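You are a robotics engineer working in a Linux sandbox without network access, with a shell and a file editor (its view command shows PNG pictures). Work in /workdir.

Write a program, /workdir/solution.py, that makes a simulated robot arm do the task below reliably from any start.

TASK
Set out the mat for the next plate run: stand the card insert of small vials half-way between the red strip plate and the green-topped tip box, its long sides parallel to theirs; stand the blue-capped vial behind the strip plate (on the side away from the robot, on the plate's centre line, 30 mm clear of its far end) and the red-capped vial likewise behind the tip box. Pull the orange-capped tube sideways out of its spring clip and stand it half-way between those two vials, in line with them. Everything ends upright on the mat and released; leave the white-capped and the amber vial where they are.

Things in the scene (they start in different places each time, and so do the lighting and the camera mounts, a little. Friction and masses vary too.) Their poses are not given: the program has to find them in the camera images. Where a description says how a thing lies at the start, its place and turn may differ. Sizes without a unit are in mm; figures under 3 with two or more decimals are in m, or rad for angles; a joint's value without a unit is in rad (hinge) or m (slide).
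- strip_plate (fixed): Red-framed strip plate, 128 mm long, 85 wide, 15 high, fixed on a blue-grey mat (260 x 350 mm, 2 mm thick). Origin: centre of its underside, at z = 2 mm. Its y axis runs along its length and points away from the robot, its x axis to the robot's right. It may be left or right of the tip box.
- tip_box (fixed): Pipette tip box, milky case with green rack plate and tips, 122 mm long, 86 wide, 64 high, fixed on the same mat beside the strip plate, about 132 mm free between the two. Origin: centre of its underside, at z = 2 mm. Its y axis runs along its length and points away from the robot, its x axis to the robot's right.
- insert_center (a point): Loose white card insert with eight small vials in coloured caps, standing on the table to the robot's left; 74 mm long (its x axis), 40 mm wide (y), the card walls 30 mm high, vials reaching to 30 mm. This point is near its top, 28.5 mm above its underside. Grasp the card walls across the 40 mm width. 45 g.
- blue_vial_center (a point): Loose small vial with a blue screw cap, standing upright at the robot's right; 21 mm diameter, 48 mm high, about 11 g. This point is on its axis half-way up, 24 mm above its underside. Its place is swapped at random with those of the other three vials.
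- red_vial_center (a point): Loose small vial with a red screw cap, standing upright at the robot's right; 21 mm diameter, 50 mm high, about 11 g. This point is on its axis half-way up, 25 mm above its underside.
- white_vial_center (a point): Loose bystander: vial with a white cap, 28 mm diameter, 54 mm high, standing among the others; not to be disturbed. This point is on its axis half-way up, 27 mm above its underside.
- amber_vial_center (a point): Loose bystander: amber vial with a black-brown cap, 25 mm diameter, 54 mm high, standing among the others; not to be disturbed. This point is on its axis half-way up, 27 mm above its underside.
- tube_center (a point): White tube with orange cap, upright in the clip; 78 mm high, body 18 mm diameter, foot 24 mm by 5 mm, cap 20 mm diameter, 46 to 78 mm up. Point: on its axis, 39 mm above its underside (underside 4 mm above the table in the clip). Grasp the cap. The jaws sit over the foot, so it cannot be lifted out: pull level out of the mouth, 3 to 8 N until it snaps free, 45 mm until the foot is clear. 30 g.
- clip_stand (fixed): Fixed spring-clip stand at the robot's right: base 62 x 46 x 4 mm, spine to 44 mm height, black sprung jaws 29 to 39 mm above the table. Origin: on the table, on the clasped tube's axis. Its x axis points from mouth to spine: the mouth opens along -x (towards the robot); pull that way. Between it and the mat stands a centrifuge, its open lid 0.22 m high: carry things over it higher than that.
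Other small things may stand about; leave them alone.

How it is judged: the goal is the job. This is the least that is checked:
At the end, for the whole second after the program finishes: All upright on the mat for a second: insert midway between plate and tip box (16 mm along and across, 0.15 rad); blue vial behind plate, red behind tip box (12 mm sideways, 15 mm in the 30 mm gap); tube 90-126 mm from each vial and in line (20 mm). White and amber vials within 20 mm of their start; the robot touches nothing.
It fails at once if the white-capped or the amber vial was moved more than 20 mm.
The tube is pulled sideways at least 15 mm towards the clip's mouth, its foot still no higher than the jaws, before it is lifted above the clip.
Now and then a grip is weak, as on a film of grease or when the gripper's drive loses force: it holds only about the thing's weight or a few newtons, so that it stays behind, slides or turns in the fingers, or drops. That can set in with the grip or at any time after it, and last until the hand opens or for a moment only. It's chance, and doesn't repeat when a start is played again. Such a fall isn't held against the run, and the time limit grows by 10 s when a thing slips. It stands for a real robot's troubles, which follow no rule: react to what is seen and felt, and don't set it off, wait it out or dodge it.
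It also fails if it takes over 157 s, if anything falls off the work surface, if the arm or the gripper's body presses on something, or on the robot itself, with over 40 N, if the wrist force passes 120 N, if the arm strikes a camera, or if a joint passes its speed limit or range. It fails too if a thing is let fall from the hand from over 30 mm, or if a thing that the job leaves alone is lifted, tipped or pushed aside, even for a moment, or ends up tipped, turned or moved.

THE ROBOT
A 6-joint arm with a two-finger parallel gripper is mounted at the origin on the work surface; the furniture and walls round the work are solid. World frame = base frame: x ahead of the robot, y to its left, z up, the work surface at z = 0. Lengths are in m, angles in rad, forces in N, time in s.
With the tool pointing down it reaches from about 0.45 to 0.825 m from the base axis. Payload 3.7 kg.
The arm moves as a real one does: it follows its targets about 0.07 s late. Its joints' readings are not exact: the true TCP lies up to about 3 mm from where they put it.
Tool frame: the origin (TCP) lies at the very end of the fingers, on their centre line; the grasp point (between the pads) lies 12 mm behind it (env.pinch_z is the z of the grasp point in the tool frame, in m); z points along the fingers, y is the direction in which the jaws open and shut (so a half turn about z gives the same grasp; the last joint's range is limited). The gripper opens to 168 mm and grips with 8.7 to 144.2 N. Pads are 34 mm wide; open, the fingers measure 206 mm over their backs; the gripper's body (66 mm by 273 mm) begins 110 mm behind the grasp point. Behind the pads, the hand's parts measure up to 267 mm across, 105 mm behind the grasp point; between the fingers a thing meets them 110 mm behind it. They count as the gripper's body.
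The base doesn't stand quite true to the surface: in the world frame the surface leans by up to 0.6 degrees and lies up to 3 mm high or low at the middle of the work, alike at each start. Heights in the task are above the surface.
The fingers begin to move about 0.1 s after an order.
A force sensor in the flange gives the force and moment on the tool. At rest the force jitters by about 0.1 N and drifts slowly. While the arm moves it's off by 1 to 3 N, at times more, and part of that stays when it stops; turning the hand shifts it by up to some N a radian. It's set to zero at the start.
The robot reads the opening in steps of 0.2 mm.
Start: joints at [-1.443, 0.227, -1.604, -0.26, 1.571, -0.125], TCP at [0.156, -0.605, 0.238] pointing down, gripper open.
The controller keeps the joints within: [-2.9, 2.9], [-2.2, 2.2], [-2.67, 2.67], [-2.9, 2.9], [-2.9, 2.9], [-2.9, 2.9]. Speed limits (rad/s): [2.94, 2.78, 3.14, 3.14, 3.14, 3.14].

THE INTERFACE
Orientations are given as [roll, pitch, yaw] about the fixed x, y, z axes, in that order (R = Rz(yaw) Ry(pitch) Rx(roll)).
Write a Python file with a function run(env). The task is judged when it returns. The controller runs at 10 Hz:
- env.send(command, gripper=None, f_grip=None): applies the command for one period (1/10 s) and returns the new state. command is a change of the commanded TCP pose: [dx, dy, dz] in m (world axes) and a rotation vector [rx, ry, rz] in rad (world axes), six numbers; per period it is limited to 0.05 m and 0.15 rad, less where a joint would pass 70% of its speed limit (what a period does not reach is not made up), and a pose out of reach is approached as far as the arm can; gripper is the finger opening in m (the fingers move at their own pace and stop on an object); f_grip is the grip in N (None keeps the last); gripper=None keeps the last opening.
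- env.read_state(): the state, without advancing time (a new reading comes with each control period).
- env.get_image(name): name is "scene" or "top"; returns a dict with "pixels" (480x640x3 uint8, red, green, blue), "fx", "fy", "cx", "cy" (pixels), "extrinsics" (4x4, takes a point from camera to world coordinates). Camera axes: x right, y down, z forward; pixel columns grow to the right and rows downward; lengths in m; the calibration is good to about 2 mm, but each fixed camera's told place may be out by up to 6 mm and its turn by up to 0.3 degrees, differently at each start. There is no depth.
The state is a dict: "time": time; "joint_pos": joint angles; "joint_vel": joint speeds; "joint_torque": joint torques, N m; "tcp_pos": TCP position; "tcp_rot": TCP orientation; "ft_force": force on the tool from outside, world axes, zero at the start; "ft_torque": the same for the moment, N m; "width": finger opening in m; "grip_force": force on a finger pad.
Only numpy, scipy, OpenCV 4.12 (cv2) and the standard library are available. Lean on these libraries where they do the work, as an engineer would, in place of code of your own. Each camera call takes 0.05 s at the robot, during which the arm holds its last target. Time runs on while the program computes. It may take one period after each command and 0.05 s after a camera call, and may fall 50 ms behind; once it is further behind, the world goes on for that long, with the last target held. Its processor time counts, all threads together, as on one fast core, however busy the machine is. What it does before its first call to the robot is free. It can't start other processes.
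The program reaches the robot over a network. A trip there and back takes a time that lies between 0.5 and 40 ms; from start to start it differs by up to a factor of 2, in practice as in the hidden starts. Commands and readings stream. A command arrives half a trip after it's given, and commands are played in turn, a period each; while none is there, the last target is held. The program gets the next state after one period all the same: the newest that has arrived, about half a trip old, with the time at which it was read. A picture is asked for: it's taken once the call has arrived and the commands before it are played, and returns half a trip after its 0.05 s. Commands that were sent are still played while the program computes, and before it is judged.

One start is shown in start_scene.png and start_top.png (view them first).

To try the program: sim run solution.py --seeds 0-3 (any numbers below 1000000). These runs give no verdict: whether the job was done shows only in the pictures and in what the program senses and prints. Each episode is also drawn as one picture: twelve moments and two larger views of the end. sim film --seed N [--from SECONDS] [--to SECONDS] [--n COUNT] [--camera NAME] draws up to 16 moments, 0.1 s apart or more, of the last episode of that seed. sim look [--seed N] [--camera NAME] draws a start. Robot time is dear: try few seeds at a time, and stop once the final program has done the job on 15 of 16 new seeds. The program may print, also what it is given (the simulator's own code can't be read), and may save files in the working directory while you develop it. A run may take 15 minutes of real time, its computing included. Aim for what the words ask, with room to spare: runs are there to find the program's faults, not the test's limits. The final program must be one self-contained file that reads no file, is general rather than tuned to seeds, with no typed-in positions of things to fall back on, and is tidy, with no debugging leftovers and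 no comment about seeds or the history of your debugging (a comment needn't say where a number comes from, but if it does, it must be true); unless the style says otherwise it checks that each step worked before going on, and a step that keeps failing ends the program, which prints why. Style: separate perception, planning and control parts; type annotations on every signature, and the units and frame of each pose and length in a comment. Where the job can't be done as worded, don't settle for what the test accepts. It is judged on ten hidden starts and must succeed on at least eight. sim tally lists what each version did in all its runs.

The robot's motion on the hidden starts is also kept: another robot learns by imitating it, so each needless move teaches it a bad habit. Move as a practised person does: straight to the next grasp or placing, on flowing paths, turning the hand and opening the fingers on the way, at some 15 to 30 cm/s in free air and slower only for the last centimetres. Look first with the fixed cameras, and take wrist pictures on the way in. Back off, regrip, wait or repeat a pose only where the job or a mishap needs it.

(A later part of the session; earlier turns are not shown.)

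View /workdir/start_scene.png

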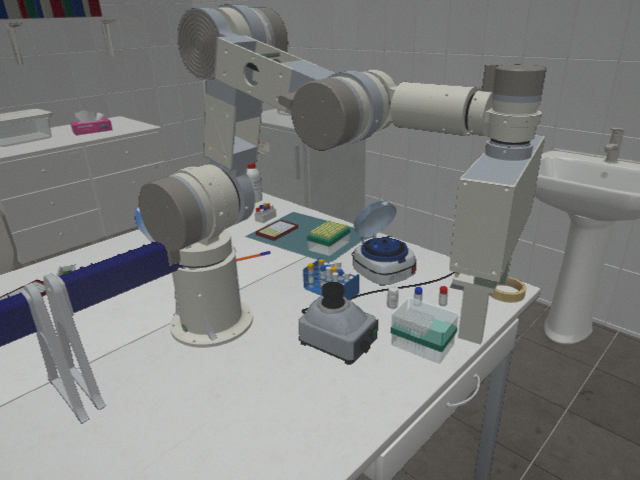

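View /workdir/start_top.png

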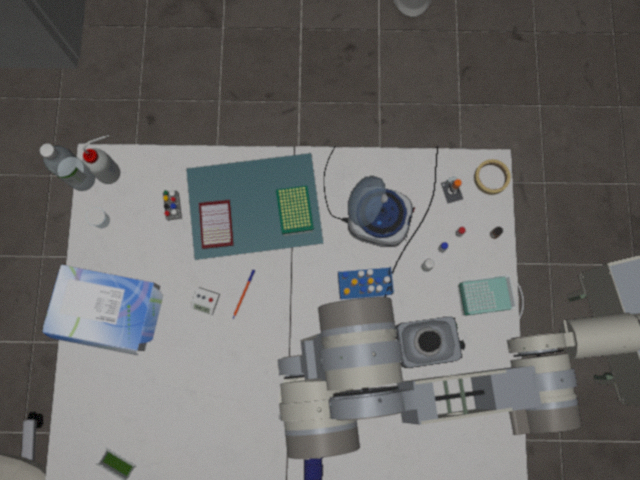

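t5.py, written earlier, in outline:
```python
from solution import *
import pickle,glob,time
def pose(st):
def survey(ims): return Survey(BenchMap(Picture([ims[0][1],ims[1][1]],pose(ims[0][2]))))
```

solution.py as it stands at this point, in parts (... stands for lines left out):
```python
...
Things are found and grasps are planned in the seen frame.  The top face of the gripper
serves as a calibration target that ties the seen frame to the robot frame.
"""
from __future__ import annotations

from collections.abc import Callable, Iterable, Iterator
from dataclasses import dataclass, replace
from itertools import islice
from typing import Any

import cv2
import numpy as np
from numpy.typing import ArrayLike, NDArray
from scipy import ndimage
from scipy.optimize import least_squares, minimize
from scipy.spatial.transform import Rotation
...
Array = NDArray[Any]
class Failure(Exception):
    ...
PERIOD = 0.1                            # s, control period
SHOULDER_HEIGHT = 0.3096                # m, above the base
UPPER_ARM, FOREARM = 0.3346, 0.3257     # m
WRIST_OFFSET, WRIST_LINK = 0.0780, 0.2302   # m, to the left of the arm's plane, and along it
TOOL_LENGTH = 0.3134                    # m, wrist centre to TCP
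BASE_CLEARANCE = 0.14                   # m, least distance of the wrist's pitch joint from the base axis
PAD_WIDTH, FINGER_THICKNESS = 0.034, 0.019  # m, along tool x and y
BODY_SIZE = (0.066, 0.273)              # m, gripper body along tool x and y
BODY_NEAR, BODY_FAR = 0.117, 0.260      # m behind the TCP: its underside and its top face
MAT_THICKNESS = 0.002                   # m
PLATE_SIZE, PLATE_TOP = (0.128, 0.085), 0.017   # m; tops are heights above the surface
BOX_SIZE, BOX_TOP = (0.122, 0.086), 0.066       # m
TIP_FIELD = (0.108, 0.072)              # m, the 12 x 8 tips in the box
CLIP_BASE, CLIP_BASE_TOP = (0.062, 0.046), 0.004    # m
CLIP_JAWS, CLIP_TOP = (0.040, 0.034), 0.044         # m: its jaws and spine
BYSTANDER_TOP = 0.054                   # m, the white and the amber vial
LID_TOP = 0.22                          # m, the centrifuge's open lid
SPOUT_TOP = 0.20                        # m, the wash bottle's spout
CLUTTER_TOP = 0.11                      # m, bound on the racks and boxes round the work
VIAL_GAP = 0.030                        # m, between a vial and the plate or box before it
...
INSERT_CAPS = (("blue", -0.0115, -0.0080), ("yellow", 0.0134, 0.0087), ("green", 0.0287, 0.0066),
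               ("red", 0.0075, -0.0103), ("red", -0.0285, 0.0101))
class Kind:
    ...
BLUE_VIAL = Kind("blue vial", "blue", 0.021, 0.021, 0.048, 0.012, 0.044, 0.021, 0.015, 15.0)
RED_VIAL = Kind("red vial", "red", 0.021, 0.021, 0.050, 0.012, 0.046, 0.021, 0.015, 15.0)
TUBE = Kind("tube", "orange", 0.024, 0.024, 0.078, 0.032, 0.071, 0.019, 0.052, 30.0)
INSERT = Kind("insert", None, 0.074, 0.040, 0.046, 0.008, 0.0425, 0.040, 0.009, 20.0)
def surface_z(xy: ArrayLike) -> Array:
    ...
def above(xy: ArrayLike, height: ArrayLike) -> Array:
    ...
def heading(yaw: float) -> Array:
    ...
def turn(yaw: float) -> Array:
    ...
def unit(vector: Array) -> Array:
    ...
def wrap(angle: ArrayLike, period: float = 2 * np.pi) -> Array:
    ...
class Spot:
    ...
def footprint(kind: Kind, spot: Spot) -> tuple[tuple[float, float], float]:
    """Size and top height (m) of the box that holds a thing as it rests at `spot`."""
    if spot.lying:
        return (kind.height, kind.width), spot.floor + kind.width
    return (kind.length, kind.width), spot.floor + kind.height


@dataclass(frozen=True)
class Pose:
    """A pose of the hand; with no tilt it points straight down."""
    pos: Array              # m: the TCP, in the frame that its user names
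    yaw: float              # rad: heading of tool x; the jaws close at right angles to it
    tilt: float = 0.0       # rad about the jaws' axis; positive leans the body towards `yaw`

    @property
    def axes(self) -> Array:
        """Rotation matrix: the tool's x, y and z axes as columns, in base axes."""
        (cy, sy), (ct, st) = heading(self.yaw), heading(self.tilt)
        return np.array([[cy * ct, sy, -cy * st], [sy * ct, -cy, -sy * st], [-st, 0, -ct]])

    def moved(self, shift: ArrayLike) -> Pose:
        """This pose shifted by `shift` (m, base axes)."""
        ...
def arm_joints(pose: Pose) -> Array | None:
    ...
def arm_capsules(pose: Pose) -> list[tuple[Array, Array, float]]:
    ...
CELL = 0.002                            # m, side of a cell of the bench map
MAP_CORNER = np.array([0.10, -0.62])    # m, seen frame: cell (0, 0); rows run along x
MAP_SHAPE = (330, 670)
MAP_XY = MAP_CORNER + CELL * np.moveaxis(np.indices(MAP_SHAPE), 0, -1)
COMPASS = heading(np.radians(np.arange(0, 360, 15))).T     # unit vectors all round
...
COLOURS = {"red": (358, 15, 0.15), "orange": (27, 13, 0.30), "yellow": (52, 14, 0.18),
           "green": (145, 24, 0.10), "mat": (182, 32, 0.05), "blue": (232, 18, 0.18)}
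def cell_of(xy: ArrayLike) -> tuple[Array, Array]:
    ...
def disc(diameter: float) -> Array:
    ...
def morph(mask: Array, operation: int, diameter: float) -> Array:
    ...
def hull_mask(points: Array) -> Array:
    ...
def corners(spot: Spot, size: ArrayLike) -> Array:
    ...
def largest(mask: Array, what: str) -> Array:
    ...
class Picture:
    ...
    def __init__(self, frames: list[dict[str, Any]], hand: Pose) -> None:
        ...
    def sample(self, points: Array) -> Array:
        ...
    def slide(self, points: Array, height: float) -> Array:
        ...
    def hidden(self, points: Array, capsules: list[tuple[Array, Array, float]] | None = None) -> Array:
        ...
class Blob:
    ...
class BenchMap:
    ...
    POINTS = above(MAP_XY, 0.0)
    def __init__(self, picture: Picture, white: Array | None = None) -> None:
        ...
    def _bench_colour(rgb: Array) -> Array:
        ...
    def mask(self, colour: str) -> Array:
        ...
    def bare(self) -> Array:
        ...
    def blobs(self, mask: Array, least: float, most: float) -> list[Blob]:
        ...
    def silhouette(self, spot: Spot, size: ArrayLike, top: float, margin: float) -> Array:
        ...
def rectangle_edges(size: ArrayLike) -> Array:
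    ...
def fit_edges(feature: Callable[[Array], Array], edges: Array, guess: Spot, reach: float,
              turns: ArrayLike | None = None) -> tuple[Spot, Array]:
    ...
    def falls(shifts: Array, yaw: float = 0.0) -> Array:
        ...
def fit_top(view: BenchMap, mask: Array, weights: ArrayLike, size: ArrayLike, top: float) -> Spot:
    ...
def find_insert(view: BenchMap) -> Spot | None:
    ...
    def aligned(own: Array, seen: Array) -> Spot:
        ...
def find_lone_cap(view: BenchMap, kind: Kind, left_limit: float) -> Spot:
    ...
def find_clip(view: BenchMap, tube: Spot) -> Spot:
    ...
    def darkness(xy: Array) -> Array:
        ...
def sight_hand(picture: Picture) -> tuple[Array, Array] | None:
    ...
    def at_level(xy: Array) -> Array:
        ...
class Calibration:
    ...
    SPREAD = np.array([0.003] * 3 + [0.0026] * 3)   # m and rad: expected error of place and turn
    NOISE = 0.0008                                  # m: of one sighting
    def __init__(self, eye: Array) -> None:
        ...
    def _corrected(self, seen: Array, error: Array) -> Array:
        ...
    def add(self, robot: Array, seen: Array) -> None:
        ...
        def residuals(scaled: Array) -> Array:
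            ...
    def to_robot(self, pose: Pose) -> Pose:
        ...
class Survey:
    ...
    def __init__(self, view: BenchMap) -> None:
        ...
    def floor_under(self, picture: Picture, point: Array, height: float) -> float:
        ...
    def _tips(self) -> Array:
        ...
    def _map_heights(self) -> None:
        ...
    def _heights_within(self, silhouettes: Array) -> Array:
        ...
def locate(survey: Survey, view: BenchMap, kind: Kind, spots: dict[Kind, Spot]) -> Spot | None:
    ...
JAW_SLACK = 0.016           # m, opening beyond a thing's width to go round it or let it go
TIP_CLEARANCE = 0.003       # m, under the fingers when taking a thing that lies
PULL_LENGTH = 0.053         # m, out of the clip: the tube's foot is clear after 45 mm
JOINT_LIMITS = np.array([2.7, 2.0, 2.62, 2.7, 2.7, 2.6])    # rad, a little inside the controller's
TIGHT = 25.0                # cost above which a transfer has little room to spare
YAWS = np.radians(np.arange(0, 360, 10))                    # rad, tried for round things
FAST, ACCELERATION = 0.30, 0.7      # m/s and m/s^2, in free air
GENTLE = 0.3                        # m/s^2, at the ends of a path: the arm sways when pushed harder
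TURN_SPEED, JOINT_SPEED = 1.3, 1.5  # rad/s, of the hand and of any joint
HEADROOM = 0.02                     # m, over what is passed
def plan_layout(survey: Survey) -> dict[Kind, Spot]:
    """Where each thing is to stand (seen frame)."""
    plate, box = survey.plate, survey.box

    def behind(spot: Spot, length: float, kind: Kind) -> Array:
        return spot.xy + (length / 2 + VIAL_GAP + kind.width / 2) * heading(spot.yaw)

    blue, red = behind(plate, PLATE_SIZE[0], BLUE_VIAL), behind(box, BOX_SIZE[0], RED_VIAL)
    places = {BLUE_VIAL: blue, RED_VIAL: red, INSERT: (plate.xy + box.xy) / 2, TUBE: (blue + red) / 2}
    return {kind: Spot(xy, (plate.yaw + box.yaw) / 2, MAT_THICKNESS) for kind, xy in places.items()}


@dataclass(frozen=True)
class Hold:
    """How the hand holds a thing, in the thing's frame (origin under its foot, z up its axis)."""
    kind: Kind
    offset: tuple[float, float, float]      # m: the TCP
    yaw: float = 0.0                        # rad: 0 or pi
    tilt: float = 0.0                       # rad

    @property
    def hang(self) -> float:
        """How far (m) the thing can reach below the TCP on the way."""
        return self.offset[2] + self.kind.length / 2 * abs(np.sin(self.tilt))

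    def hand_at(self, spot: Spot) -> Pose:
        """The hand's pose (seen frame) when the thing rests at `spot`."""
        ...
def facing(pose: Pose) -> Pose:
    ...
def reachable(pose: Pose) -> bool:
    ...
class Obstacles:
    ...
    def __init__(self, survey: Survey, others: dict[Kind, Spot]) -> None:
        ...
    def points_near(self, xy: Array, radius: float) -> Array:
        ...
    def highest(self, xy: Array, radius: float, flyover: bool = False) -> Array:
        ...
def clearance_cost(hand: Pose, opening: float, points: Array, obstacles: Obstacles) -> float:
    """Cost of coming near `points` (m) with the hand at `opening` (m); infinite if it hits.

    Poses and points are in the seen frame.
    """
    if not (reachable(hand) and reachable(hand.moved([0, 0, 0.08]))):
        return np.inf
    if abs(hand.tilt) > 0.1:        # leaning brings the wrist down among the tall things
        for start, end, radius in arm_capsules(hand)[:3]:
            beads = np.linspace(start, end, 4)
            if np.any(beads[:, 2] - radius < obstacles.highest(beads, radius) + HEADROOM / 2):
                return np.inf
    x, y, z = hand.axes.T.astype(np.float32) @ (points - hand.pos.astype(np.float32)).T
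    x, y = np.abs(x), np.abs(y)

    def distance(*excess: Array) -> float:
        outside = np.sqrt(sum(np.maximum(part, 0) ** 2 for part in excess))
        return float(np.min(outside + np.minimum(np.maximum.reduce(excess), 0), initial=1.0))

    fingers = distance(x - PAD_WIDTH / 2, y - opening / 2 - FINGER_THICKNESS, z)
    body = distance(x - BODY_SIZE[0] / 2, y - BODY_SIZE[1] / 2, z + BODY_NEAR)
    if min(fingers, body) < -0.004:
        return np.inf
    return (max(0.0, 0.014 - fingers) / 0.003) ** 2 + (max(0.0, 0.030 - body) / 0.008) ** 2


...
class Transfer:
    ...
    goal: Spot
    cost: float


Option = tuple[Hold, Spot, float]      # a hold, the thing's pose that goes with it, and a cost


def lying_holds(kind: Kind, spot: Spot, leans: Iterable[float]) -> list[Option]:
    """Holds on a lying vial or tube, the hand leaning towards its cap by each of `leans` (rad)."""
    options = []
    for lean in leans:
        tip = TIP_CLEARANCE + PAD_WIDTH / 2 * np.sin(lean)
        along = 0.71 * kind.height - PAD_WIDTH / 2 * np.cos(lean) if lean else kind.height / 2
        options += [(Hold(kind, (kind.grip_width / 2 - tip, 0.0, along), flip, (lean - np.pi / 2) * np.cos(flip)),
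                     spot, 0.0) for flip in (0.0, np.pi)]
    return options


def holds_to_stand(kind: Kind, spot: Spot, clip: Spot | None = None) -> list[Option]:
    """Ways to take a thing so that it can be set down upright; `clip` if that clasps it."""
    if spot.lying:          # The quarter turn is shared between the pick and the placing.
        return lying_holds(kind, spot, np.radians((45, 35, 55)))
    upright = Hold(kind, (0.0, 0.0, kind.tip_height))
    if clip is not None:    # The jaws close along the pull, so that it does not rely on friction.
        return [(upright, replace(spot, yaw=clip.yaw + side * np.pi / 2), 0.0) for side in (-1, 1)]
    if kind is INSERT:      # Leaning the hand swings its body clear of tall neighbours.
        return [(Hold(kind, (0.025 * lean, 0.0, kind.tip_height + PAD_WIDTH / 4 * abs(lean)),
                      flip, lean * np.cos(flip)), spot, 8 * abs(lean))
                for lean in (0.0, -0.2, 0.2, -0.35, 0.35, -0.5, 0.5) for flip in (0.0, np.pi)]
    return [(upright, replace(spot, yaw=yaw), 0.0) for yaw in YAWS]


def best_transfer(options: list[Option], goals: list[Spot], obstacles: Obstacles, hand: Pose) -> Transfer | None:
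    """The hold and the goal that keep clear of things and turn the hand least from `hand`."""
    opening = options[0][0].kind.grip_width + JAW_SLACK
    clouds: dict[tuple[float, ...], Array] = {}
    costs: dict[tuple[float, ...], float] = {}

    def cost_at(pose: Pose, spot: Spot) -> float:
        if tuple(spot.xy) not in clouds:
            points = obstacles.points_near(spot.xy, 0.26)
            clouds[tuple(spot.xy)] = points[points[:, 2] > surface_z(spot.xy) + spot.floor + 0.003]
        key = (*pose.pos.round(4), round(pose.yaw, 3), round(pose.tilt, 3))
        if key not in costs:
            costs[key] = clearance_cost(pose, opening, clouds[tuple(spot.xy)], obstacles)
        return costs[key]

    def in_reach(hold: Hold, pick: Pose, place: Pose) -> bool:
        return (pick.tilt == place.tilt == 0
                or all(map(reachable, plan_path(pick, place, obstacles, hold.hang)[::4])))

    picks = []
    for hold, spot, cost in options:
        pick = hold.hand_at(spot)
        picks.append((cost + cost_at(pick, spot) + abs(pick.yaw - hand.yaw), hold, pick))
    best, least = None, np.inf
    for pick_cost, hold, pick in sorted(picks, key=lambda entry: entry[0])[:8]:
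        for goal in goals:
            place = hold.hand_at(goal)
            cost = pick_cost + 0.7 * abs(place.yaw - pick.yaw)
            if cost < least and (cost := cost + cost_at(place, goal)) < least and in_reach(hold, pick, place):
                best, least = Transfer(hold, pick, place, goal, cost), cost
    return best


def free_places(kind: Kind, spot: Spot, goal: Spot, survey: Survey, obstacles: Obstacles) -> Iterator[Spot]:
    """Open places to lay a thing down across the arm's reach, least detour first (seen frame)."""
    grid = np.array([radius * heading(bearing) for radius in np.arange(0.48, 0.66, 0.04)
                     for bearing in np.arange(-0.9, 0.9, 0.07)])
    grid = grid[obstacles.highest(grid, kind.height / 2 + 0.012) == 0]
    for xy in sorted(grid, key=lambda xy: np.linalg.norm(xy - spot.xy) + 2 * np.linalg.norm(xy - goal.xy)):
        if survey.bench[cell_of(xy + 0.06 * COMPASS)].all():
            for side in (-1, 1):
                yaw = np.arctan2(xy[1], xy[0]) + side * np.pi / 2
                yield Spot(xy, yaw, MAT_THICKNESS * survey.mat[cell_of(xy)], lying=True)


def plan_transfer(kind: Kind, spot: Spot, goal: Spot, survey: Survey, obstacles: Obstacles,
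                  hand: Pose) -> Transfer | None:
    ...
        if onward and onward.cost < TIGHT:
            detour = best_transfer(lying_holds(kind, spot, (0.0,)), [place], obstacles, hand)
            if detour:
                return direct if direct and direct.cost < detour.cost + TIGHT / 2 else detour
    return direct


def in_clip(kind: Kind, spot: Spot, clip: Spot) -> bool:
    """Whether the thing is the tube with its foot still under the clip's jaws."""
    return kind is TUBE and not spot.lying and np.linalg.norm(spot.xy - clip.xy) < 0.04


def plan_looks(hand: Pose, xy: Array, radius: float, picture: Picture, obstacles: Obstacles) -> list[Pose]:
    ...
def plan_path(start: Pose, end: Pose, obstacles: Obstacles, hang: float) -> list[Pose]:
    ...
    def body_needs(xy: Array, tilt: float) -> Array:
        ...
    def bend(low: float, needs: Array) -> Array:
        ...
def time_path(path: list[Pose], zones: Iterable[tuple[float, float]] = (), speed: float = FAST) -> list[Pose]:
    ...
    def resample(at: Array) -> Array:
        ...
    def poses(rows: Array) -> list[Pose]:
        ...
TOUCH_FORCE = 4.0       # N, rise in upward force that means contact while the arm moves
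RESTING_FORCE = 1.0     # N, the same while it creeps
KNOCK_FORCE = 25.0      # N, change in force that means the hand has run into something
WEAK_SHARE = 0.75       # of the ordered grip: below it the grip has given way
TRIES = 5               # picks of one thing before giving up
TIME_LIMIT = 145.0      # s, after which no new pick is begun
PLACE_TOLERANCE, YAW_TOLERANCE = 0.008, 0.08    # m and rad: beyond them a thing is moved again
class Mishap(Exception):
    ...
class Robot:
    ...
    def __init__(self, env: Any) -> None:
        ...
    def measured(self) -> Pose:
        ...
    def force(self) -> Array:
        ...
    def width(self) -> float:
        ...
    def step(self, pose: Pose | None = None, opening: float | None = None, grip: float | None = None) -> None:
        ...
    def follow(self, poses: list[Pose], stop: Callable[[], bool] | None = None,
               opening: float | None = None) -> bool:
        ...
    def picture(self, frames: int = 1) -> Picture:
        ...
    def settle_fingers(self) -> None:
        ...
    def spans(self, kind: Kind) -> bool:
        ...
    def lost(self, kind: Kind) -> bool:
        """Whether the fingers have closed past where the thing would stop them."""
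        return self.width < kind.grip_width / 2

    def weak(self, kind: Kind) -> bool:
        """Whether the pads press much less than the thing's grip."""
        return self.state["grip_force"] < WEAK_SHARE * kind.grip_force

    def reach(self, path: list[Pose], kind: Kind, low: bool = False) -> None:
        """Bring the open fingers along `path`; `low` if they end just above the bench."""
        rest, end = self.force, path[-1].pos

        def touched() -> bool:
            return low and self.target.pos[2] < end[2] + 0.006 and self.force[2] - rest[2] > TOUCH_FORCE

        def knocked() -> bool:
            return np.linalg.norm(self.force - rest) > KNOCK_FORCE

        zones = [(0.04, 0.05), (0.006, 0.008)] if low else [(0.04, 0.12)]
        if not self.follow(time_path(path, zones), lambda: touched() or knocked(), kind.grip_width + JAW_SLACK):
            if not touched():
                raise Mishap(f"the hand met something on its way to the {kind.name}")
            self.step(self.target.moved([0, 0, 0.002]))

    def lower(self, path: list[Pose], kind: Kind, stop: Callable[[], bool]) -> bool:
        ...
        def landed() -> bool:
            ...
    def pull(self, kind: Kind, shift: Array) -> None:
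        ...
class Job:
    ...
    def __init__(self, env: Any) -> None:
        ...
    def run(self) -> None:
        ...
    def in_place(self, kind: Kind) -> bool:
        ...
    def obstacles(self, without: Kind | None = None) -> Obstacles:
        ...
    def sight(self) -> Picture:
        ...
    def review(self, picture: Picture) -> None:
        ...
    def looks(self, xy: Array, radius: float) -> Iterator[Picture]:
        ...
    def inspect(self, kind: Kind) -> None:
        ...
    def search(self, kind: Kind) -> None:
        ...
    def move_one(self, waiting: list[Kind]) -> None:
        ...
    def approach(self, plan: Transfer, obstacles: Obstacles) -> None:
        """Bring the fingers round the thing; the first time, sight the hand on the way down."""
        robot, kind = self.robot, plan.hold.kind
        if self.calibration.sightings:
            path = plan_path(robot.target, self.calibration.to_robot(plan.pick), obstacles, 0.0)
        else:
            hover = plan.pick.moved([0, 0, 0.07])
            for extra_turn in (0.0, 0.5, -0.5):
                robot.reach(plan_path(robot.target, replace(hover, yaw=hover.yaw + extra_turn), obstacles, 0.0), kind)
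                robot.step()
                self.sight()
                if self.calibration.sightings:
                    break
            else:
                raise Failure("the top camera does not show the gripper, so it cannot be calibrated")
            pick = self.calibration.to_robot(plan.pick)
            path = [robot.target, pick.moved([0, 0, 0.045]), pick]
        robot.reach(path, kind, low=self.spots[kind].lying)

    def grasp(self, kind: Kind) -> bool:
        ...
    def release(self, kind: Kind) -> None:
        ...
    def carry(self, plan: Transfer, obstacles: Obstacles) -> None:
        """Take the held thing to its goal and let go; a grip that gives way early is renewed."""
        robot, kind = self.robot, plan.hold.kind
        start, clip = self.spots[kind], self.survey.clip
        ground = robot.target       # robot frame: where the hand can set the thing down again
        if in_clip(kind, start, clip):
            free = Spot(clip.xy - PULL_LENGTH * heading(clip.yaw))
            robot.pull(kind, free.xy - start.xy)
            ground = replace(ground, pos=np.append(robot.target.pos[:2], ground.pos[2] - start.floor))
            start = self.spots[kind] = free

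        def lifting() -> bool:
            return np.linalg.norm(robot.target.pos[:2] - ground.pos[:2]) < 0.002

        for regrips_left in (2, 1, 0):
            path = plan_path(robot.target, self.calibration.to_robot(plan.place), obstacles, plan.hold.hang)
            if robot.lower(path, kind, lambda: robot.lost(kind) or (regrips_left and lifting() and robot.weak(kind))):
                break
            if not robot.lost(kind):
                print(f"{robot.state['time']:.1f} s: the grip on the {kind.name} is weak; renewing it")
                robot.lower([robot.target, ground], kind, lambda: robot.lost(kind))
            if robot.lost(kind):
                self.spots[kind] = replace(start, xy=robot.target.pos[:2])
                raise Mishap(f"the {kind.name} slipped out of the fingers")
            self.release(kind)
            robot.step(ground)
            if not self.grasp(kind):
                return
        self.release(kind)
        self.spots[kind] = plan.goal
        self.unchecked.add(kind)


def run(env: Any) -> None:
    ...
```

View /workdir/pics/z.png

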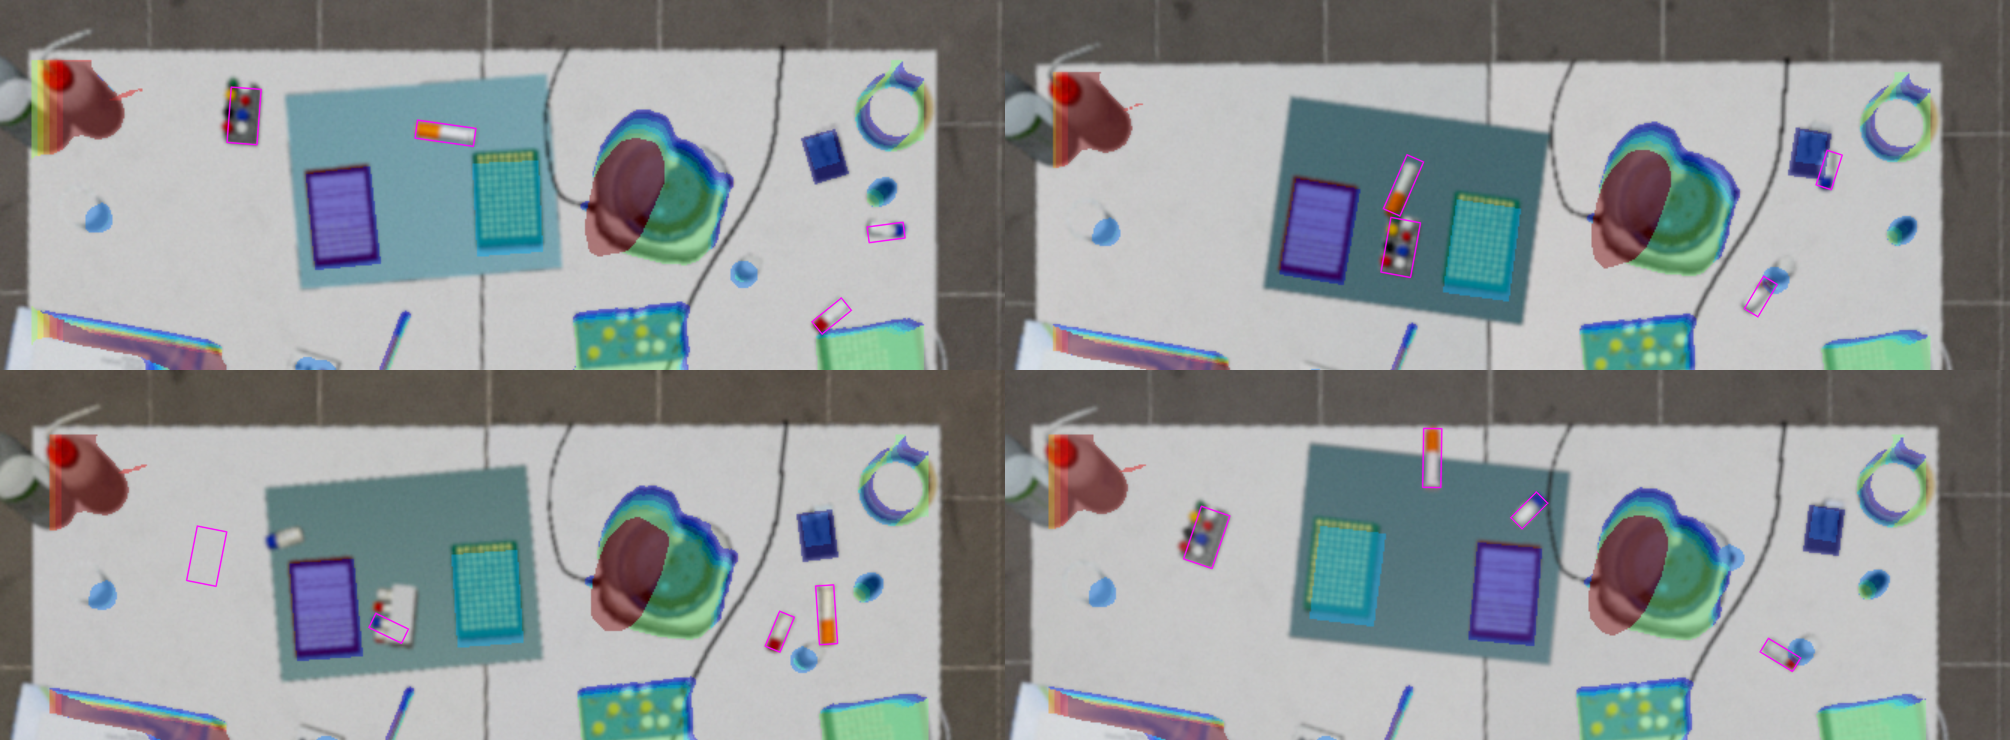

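```bash
cd /workdir; python3 - <<'E'
s=open('solution.py').read()
def rep(a,b):
    global s
    assert a in s,a
    s=s.replace(a,b)
a=s.index("def lying_holds");b=s.index("    upright = Hold(")
s=s[:a]+'''def lying_holds(kind: Kind, spot: Spot, lean: float, share: float, slack: float, cost: float) -> list[Option]:
    """The two holds on a lying vial or tube that differ by a half turn of the hand.

    The hand leans towards the cap by `lean` (rad), the pads' lowest part meets the thing at
    `share` of its length from the foot, and the fingers open by `slack` (m) beyond it.
    """
    tip = TIP_CLEARANCE + PAD_WIDTH / 2 * abs(np.sin(lean))
    along = share * kind.height - PAD_WIDTH / 2 * np.cos(lean) * np.sign(lean)
    return [(Hold(kind, (kind.grip_width / 2 - tip, 0.0, along), flip, (lean - np.pi / 2) * np.cos(flip), slack),
             spot, cost) for flip in (0.0, np.pi)]


def holds_to_shift(kind: Kind, spot: Spot) -> list[Option]:
    """Ways to take a lying vial or tube so that it can be laid down elsewhere."""
    shapes = [(0.0, share) for share in (0.5, 0.3, 0.7, 0.1, 0.9)] + [(lean, 0.5) for lean in (-0.6, -0.3, 0.3, 0.6)]
    return [option for lean, share in shapes for slack in (JAW_SLACK, JAW_SLACK / 2)
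            for option in lying_holds(kind, spot, lean, share, slack,
                                      8 * abs(lean) + 15 * abs(share - 0.5) + 6 * (slack < JAW_SLACK))]


def holds_to_stand(kind: Kind, spot: Spot, clip: Spot | None = None) -> list[Option]:
    """Ways to take a thing so that it can be set down upright; `clip` if that clasps it."""
    if spot.lying:          # The quarter turn is shared between the pick and the placing.
        return [option for lean in np.radians((45, 35, 55))
                for option in lying_holds(kind, spot, lean, 0.71, JAW_SLACK, 0.0)]
'''+s[b:]
rep('''    tilt: float = 0.0                       # rad

    @property
''','''    tilt: float = 0.0                       # rad
    slack: float = JAW_SLACK                # m, opening beyond the thing's width on the way down

    @property
    def opening(self) -> float:
        """Finger opening (m) on the way down round the thing."""
        return self.kind.grip_width + self.slack

    @property
''')
rep("return self.offset[2] + self.kind.length / 2 * abs(np.sin(self.tilt))","""if abs(self.tilt) > 1.0:        # taken lying and kept so
            return self.kind.width / 2
        return self.offset[2] + self.kind.length / 2 * abs(np.sin(self.tilt))""".replace("if abs(self.tilt) > 1.0:        # taken lying and kept so\n            return self.kind.width / 2\n        ",""))
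rep("    opening = options[0][0].kind.grip_width + JAW_SLACK\n","")
rep("def cost_at(pose: Pose, spot: Spot)","def cost_at(pose: Pose, spot: Spot, opening: float)")
rep("round(pose.tilt, 3))","round(pose.tilt, 3), opening)")
rep("cost_at(pick, spot)","cost_at(pick, spot, hold.opening)")
rep('''            if cost < least and (cost := cost + cost_at(place, goal)) < least and in_reach(hold, pick, place):
''','''            if cost < least:
                cost += cost_at(place, goal, hold.kind.grip_width + JAW_SLACK)
            if cost < least and in_reach(hold, pick, place):
''')
rep("if min(fingers, body) < -0.004:","if min(fingers, body) < -0.003:")
a=s.index("def free_places");b=s.index("def in_clip")
s=s[:a]+'''def standing(kind: Kind, spot: Spot) -> list[Spot]:
    """The thing upright at `spot`, at each of the headings that are equally good for it."""
    yaws = (spot.yaw, spot.yaw + np.pi) if kind is INSERT else YAWS
    return [replace(spot, yaw=yaw, lying=False) for yaw in yaws]


def open_place(kind: Kind, spot: Spot, goal: Spot, survey: Survey, obstacles: Obstacles) -> Spot | None:
    """A place (seen frame) on the way from `spot` to `goal` with room to stand a lying thing up."""
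    grid = np.array([radius * heading(bearing) for radius in np.arange(0.48, 0.66, 0.03)
                     for bearing in np.arange(-0.9, 0.9, 0.06)])
    grid = grid[obstacles.highest(grid, kind.height / 2 + 0.012) == 0]
    grid = [xy for xy in grid if survey.bench[cell_of(xy + 0.04 * COMPASS)].all()]
    for xy in sorted(grid, key=lambda xy: np.linalg.norm(xy - spot.xy) + 2 * np.linalg.norm(xy - goal.xy))[:30]:
        for side in (-1, 1):
            place = Spot(xy, np.arctan2(xy[1], xy[0]) + side * np.pi / 2,
                         MAT_THICKNESS * survey.mat[cell_of(xy)], lying=True)
            trial = best_transfer(holds_to_stand(kind, place), standing(kind, place)[::3], obstacles,
                                  facing(Pose(above(xy, 0.0), place.yaw)))
            if trial and trial.cost < TIGHT / 3:
                return place
    return None


def plan_transfer(kind: Kind, spot: Spot, goal: Spot, survey: Survey, obstacles: Obstacles,
                  hand: Pose) -> Transfer | None:
    """The next pick and place for a thing at `spot`; None if there is no room for one.

    Where the leaning hand has no room, a lying thing goes by way of an open place.
    """
    holds = holds_to_stand(kind, spot, survey.clip if in_clip(kind, spot, survey.clip) else None)
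    direct = best_transfer(holds, standing(kind, goal), obstacles, hand)
    if not spot.lying or (direct and direct.cost < TIGHT):
        return direct
    plans = [(direct, 0.0)]
    place = open_place(kind, spot, goal, survey, obstacles)
    if place is not None:
        plans += [(best_transfer(holds, standing(kind, place), obstacles, hand), TIGHT / 2),
                  (best_transfer(holds_to_shift(kind, spot), [place], obstacles, hand), TIGHT)]
    costs = [plan.cost + detour if plan else np.inf for plan, detour in plans]
    return plans[np.argmin(costs)][0]


'''+s[b:]
rep("from itertools import islice\n","")
rep("def reach(self, path: list[Pose], kind: Kind, low","def reach(self, path: list[Pose], hold: Hold, low")
rep("knocked(), kind.grip_width + JAW_SLACK):","knocked(), hold.opening):")
rep("on its way to the {kind.name}","on its way to the {hold.kind.name}")
rep("obstacles, 0.0), kind)","obstacles, 0.0), hold)");rep("robot.reach(path, kind, low=self.spots[kind].lying)","robot.reach(path, hold, low=self.spots[hold.kind].lying)")
rep("""        robot, kind = self.robot, plan.hold.kind
        if self.calibration""","""        robot, hold = self.robot, plan.hold
        if self.calibration""")
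open('solution.py','w').write(s)
E
export OMP_NUM_THREADS=1; python3 t5.py | sed 's/np.float64//g' | grep '^ '
cat > t6.py <<'E'
from t5 import *
import collections
rng=np.random.default_rng(0);C=collections.Counter();T=[]
for f in sorted(glob.glob('data/[rd]*')):
    log,ims=pickle.load(open(f,'rb'));S=survey(ims);G=plan_layout(S);order=[BLUE_VIAL,RED_VIAL,INSERT,TUBE]
    for n in range(12):
        k=[BLUE_VIAL,RED_VIAL,TUBE][n%3];spots={o:(G[o] if order.index(o)<order.index(k) else S.spots[o]) for o in order if o is not k};O=Obstacles(S,spots)
        while 1:
            xy=(S.spots[k].xy if n%2 else G[k].xy)+rng.normal(0,.035,2);s=Spot(xy,rng.uniform(-3.14,3.14),.002*S.mat[cell_of(xy)],True)
            if O.heights[hull_mask(corners(s,footprint(k,s)[0]))].max()==0:break
        hand=Pose(np.array([.55,-.1,.26]),0);seq=''
        try:
          for i in range(4):
            t=time.process_time();p=plan_transfer(k,s,G[k],S,O,hand);T.append(time.process_time()-t)
            if not p: seq+='X';break
            time_path(plan_path(hand,p.pick,O,0));time_path(plan_path(p.pick,p.place,O,p.hold.hang));hand=p.place;s=p.goal
            if np.allclose(s.xy,G[k].xy): seq+='G';break
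            seq+='L' if s.lying else 'S'
          for l in plan_looks(hand,s.xy,.03,S.view.picture,O)[:1]: time_path(plan_path(hand,l,O,0))
        except Failure as e: seq+='F'
        C[seq]+=1
        if seq[-1]!='G':print(k.name,s.xy.round(2),round(s.yaw,1),seq)
print(C,np.percentile(T,[50,90,100]))
E
python3 t6.py
```

```text
   blue vial (25.9, -1.44, (0.0), -1.21, (0.0), True, array([0.59, 0.22])) 0.19
   red vial None 0.09
   tube (1.5, 1.43, (0.96), 1.4, (-0.61), False, array([0.58, 0.16])) 0.07
   insert (3.4, -0.08, (-0.2), 0.08, (-0.2), False, array([0.47, 0.15])) 0.02
   blue vial (22.5, -0.31, (0.0), 2.05, (0.0), True, array([0.56, 0.29])) 0.09
   red vial (14.6, -0.54, (0.0), 1.63, (0.0), True, array([0.54, 0.03])) 0.18
   tube (2.0, -0.41, (0.0), 1.87, (0.0), True, array([0.54, 0.17])) 0.16
   insert (0.6, -0.18, (0.0), -0.15, (0.0), False, array([0.44, 0.19])) 0.02
   blue vial (22.7, 1.12, (0.79), 2.44, (-0.79), False, array([0.54, 0.29])) 0.07
   red vial (29.9, -0.39, (0.0), -1.45, (0.0), True, array([0.57, 0.07])) 0.09
   tube (12.6, 0.07, (0.0), 1.87, (0.0), True, array([0.54, 0.17])) 0.1
   insert (17.4, 2.95, (0.35), 0.07, (0.35), False, array([0.45, 0.18])) 0.03
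   blue vial None 0.18
   red vial (43.6, 1.03, (0.0), 1.93, (0.0), True, array([0.59, 0.22])) 0.12
   tube (1.3, -0.02, (0.0), 1.81, (0.0), True, array([0.58, 0.14])) 0.12
   insert (16.3, 2.81, (0.35), -0.1, (0.35), False, array([0.47, 0.16])) 0.03
red vial [0.56 0.08] 1.6 X
blue vial [0.53 0.25] 1.3 X
blue vial [ 0.39 -0.24] 2.4 X
red vial [ 0.33 -0.23] 1.1 X
blue vial [ 0.55 -0.03] 3.0 X
blue vial [0.58 0.04] 2.6 X
blue vial [0.54 0.05] 1.4 X
red vial [0.57 0.27] -1.9 X
blue vial [0.56 0.03] 2.6 X
blue vial [ 0.5  -0.02] -1.1 X
Counter({'LG': 97, 'G': 36, 'X': 10, 'SG': 1}) [0.11215368 0.19829182 0.47335686]
```

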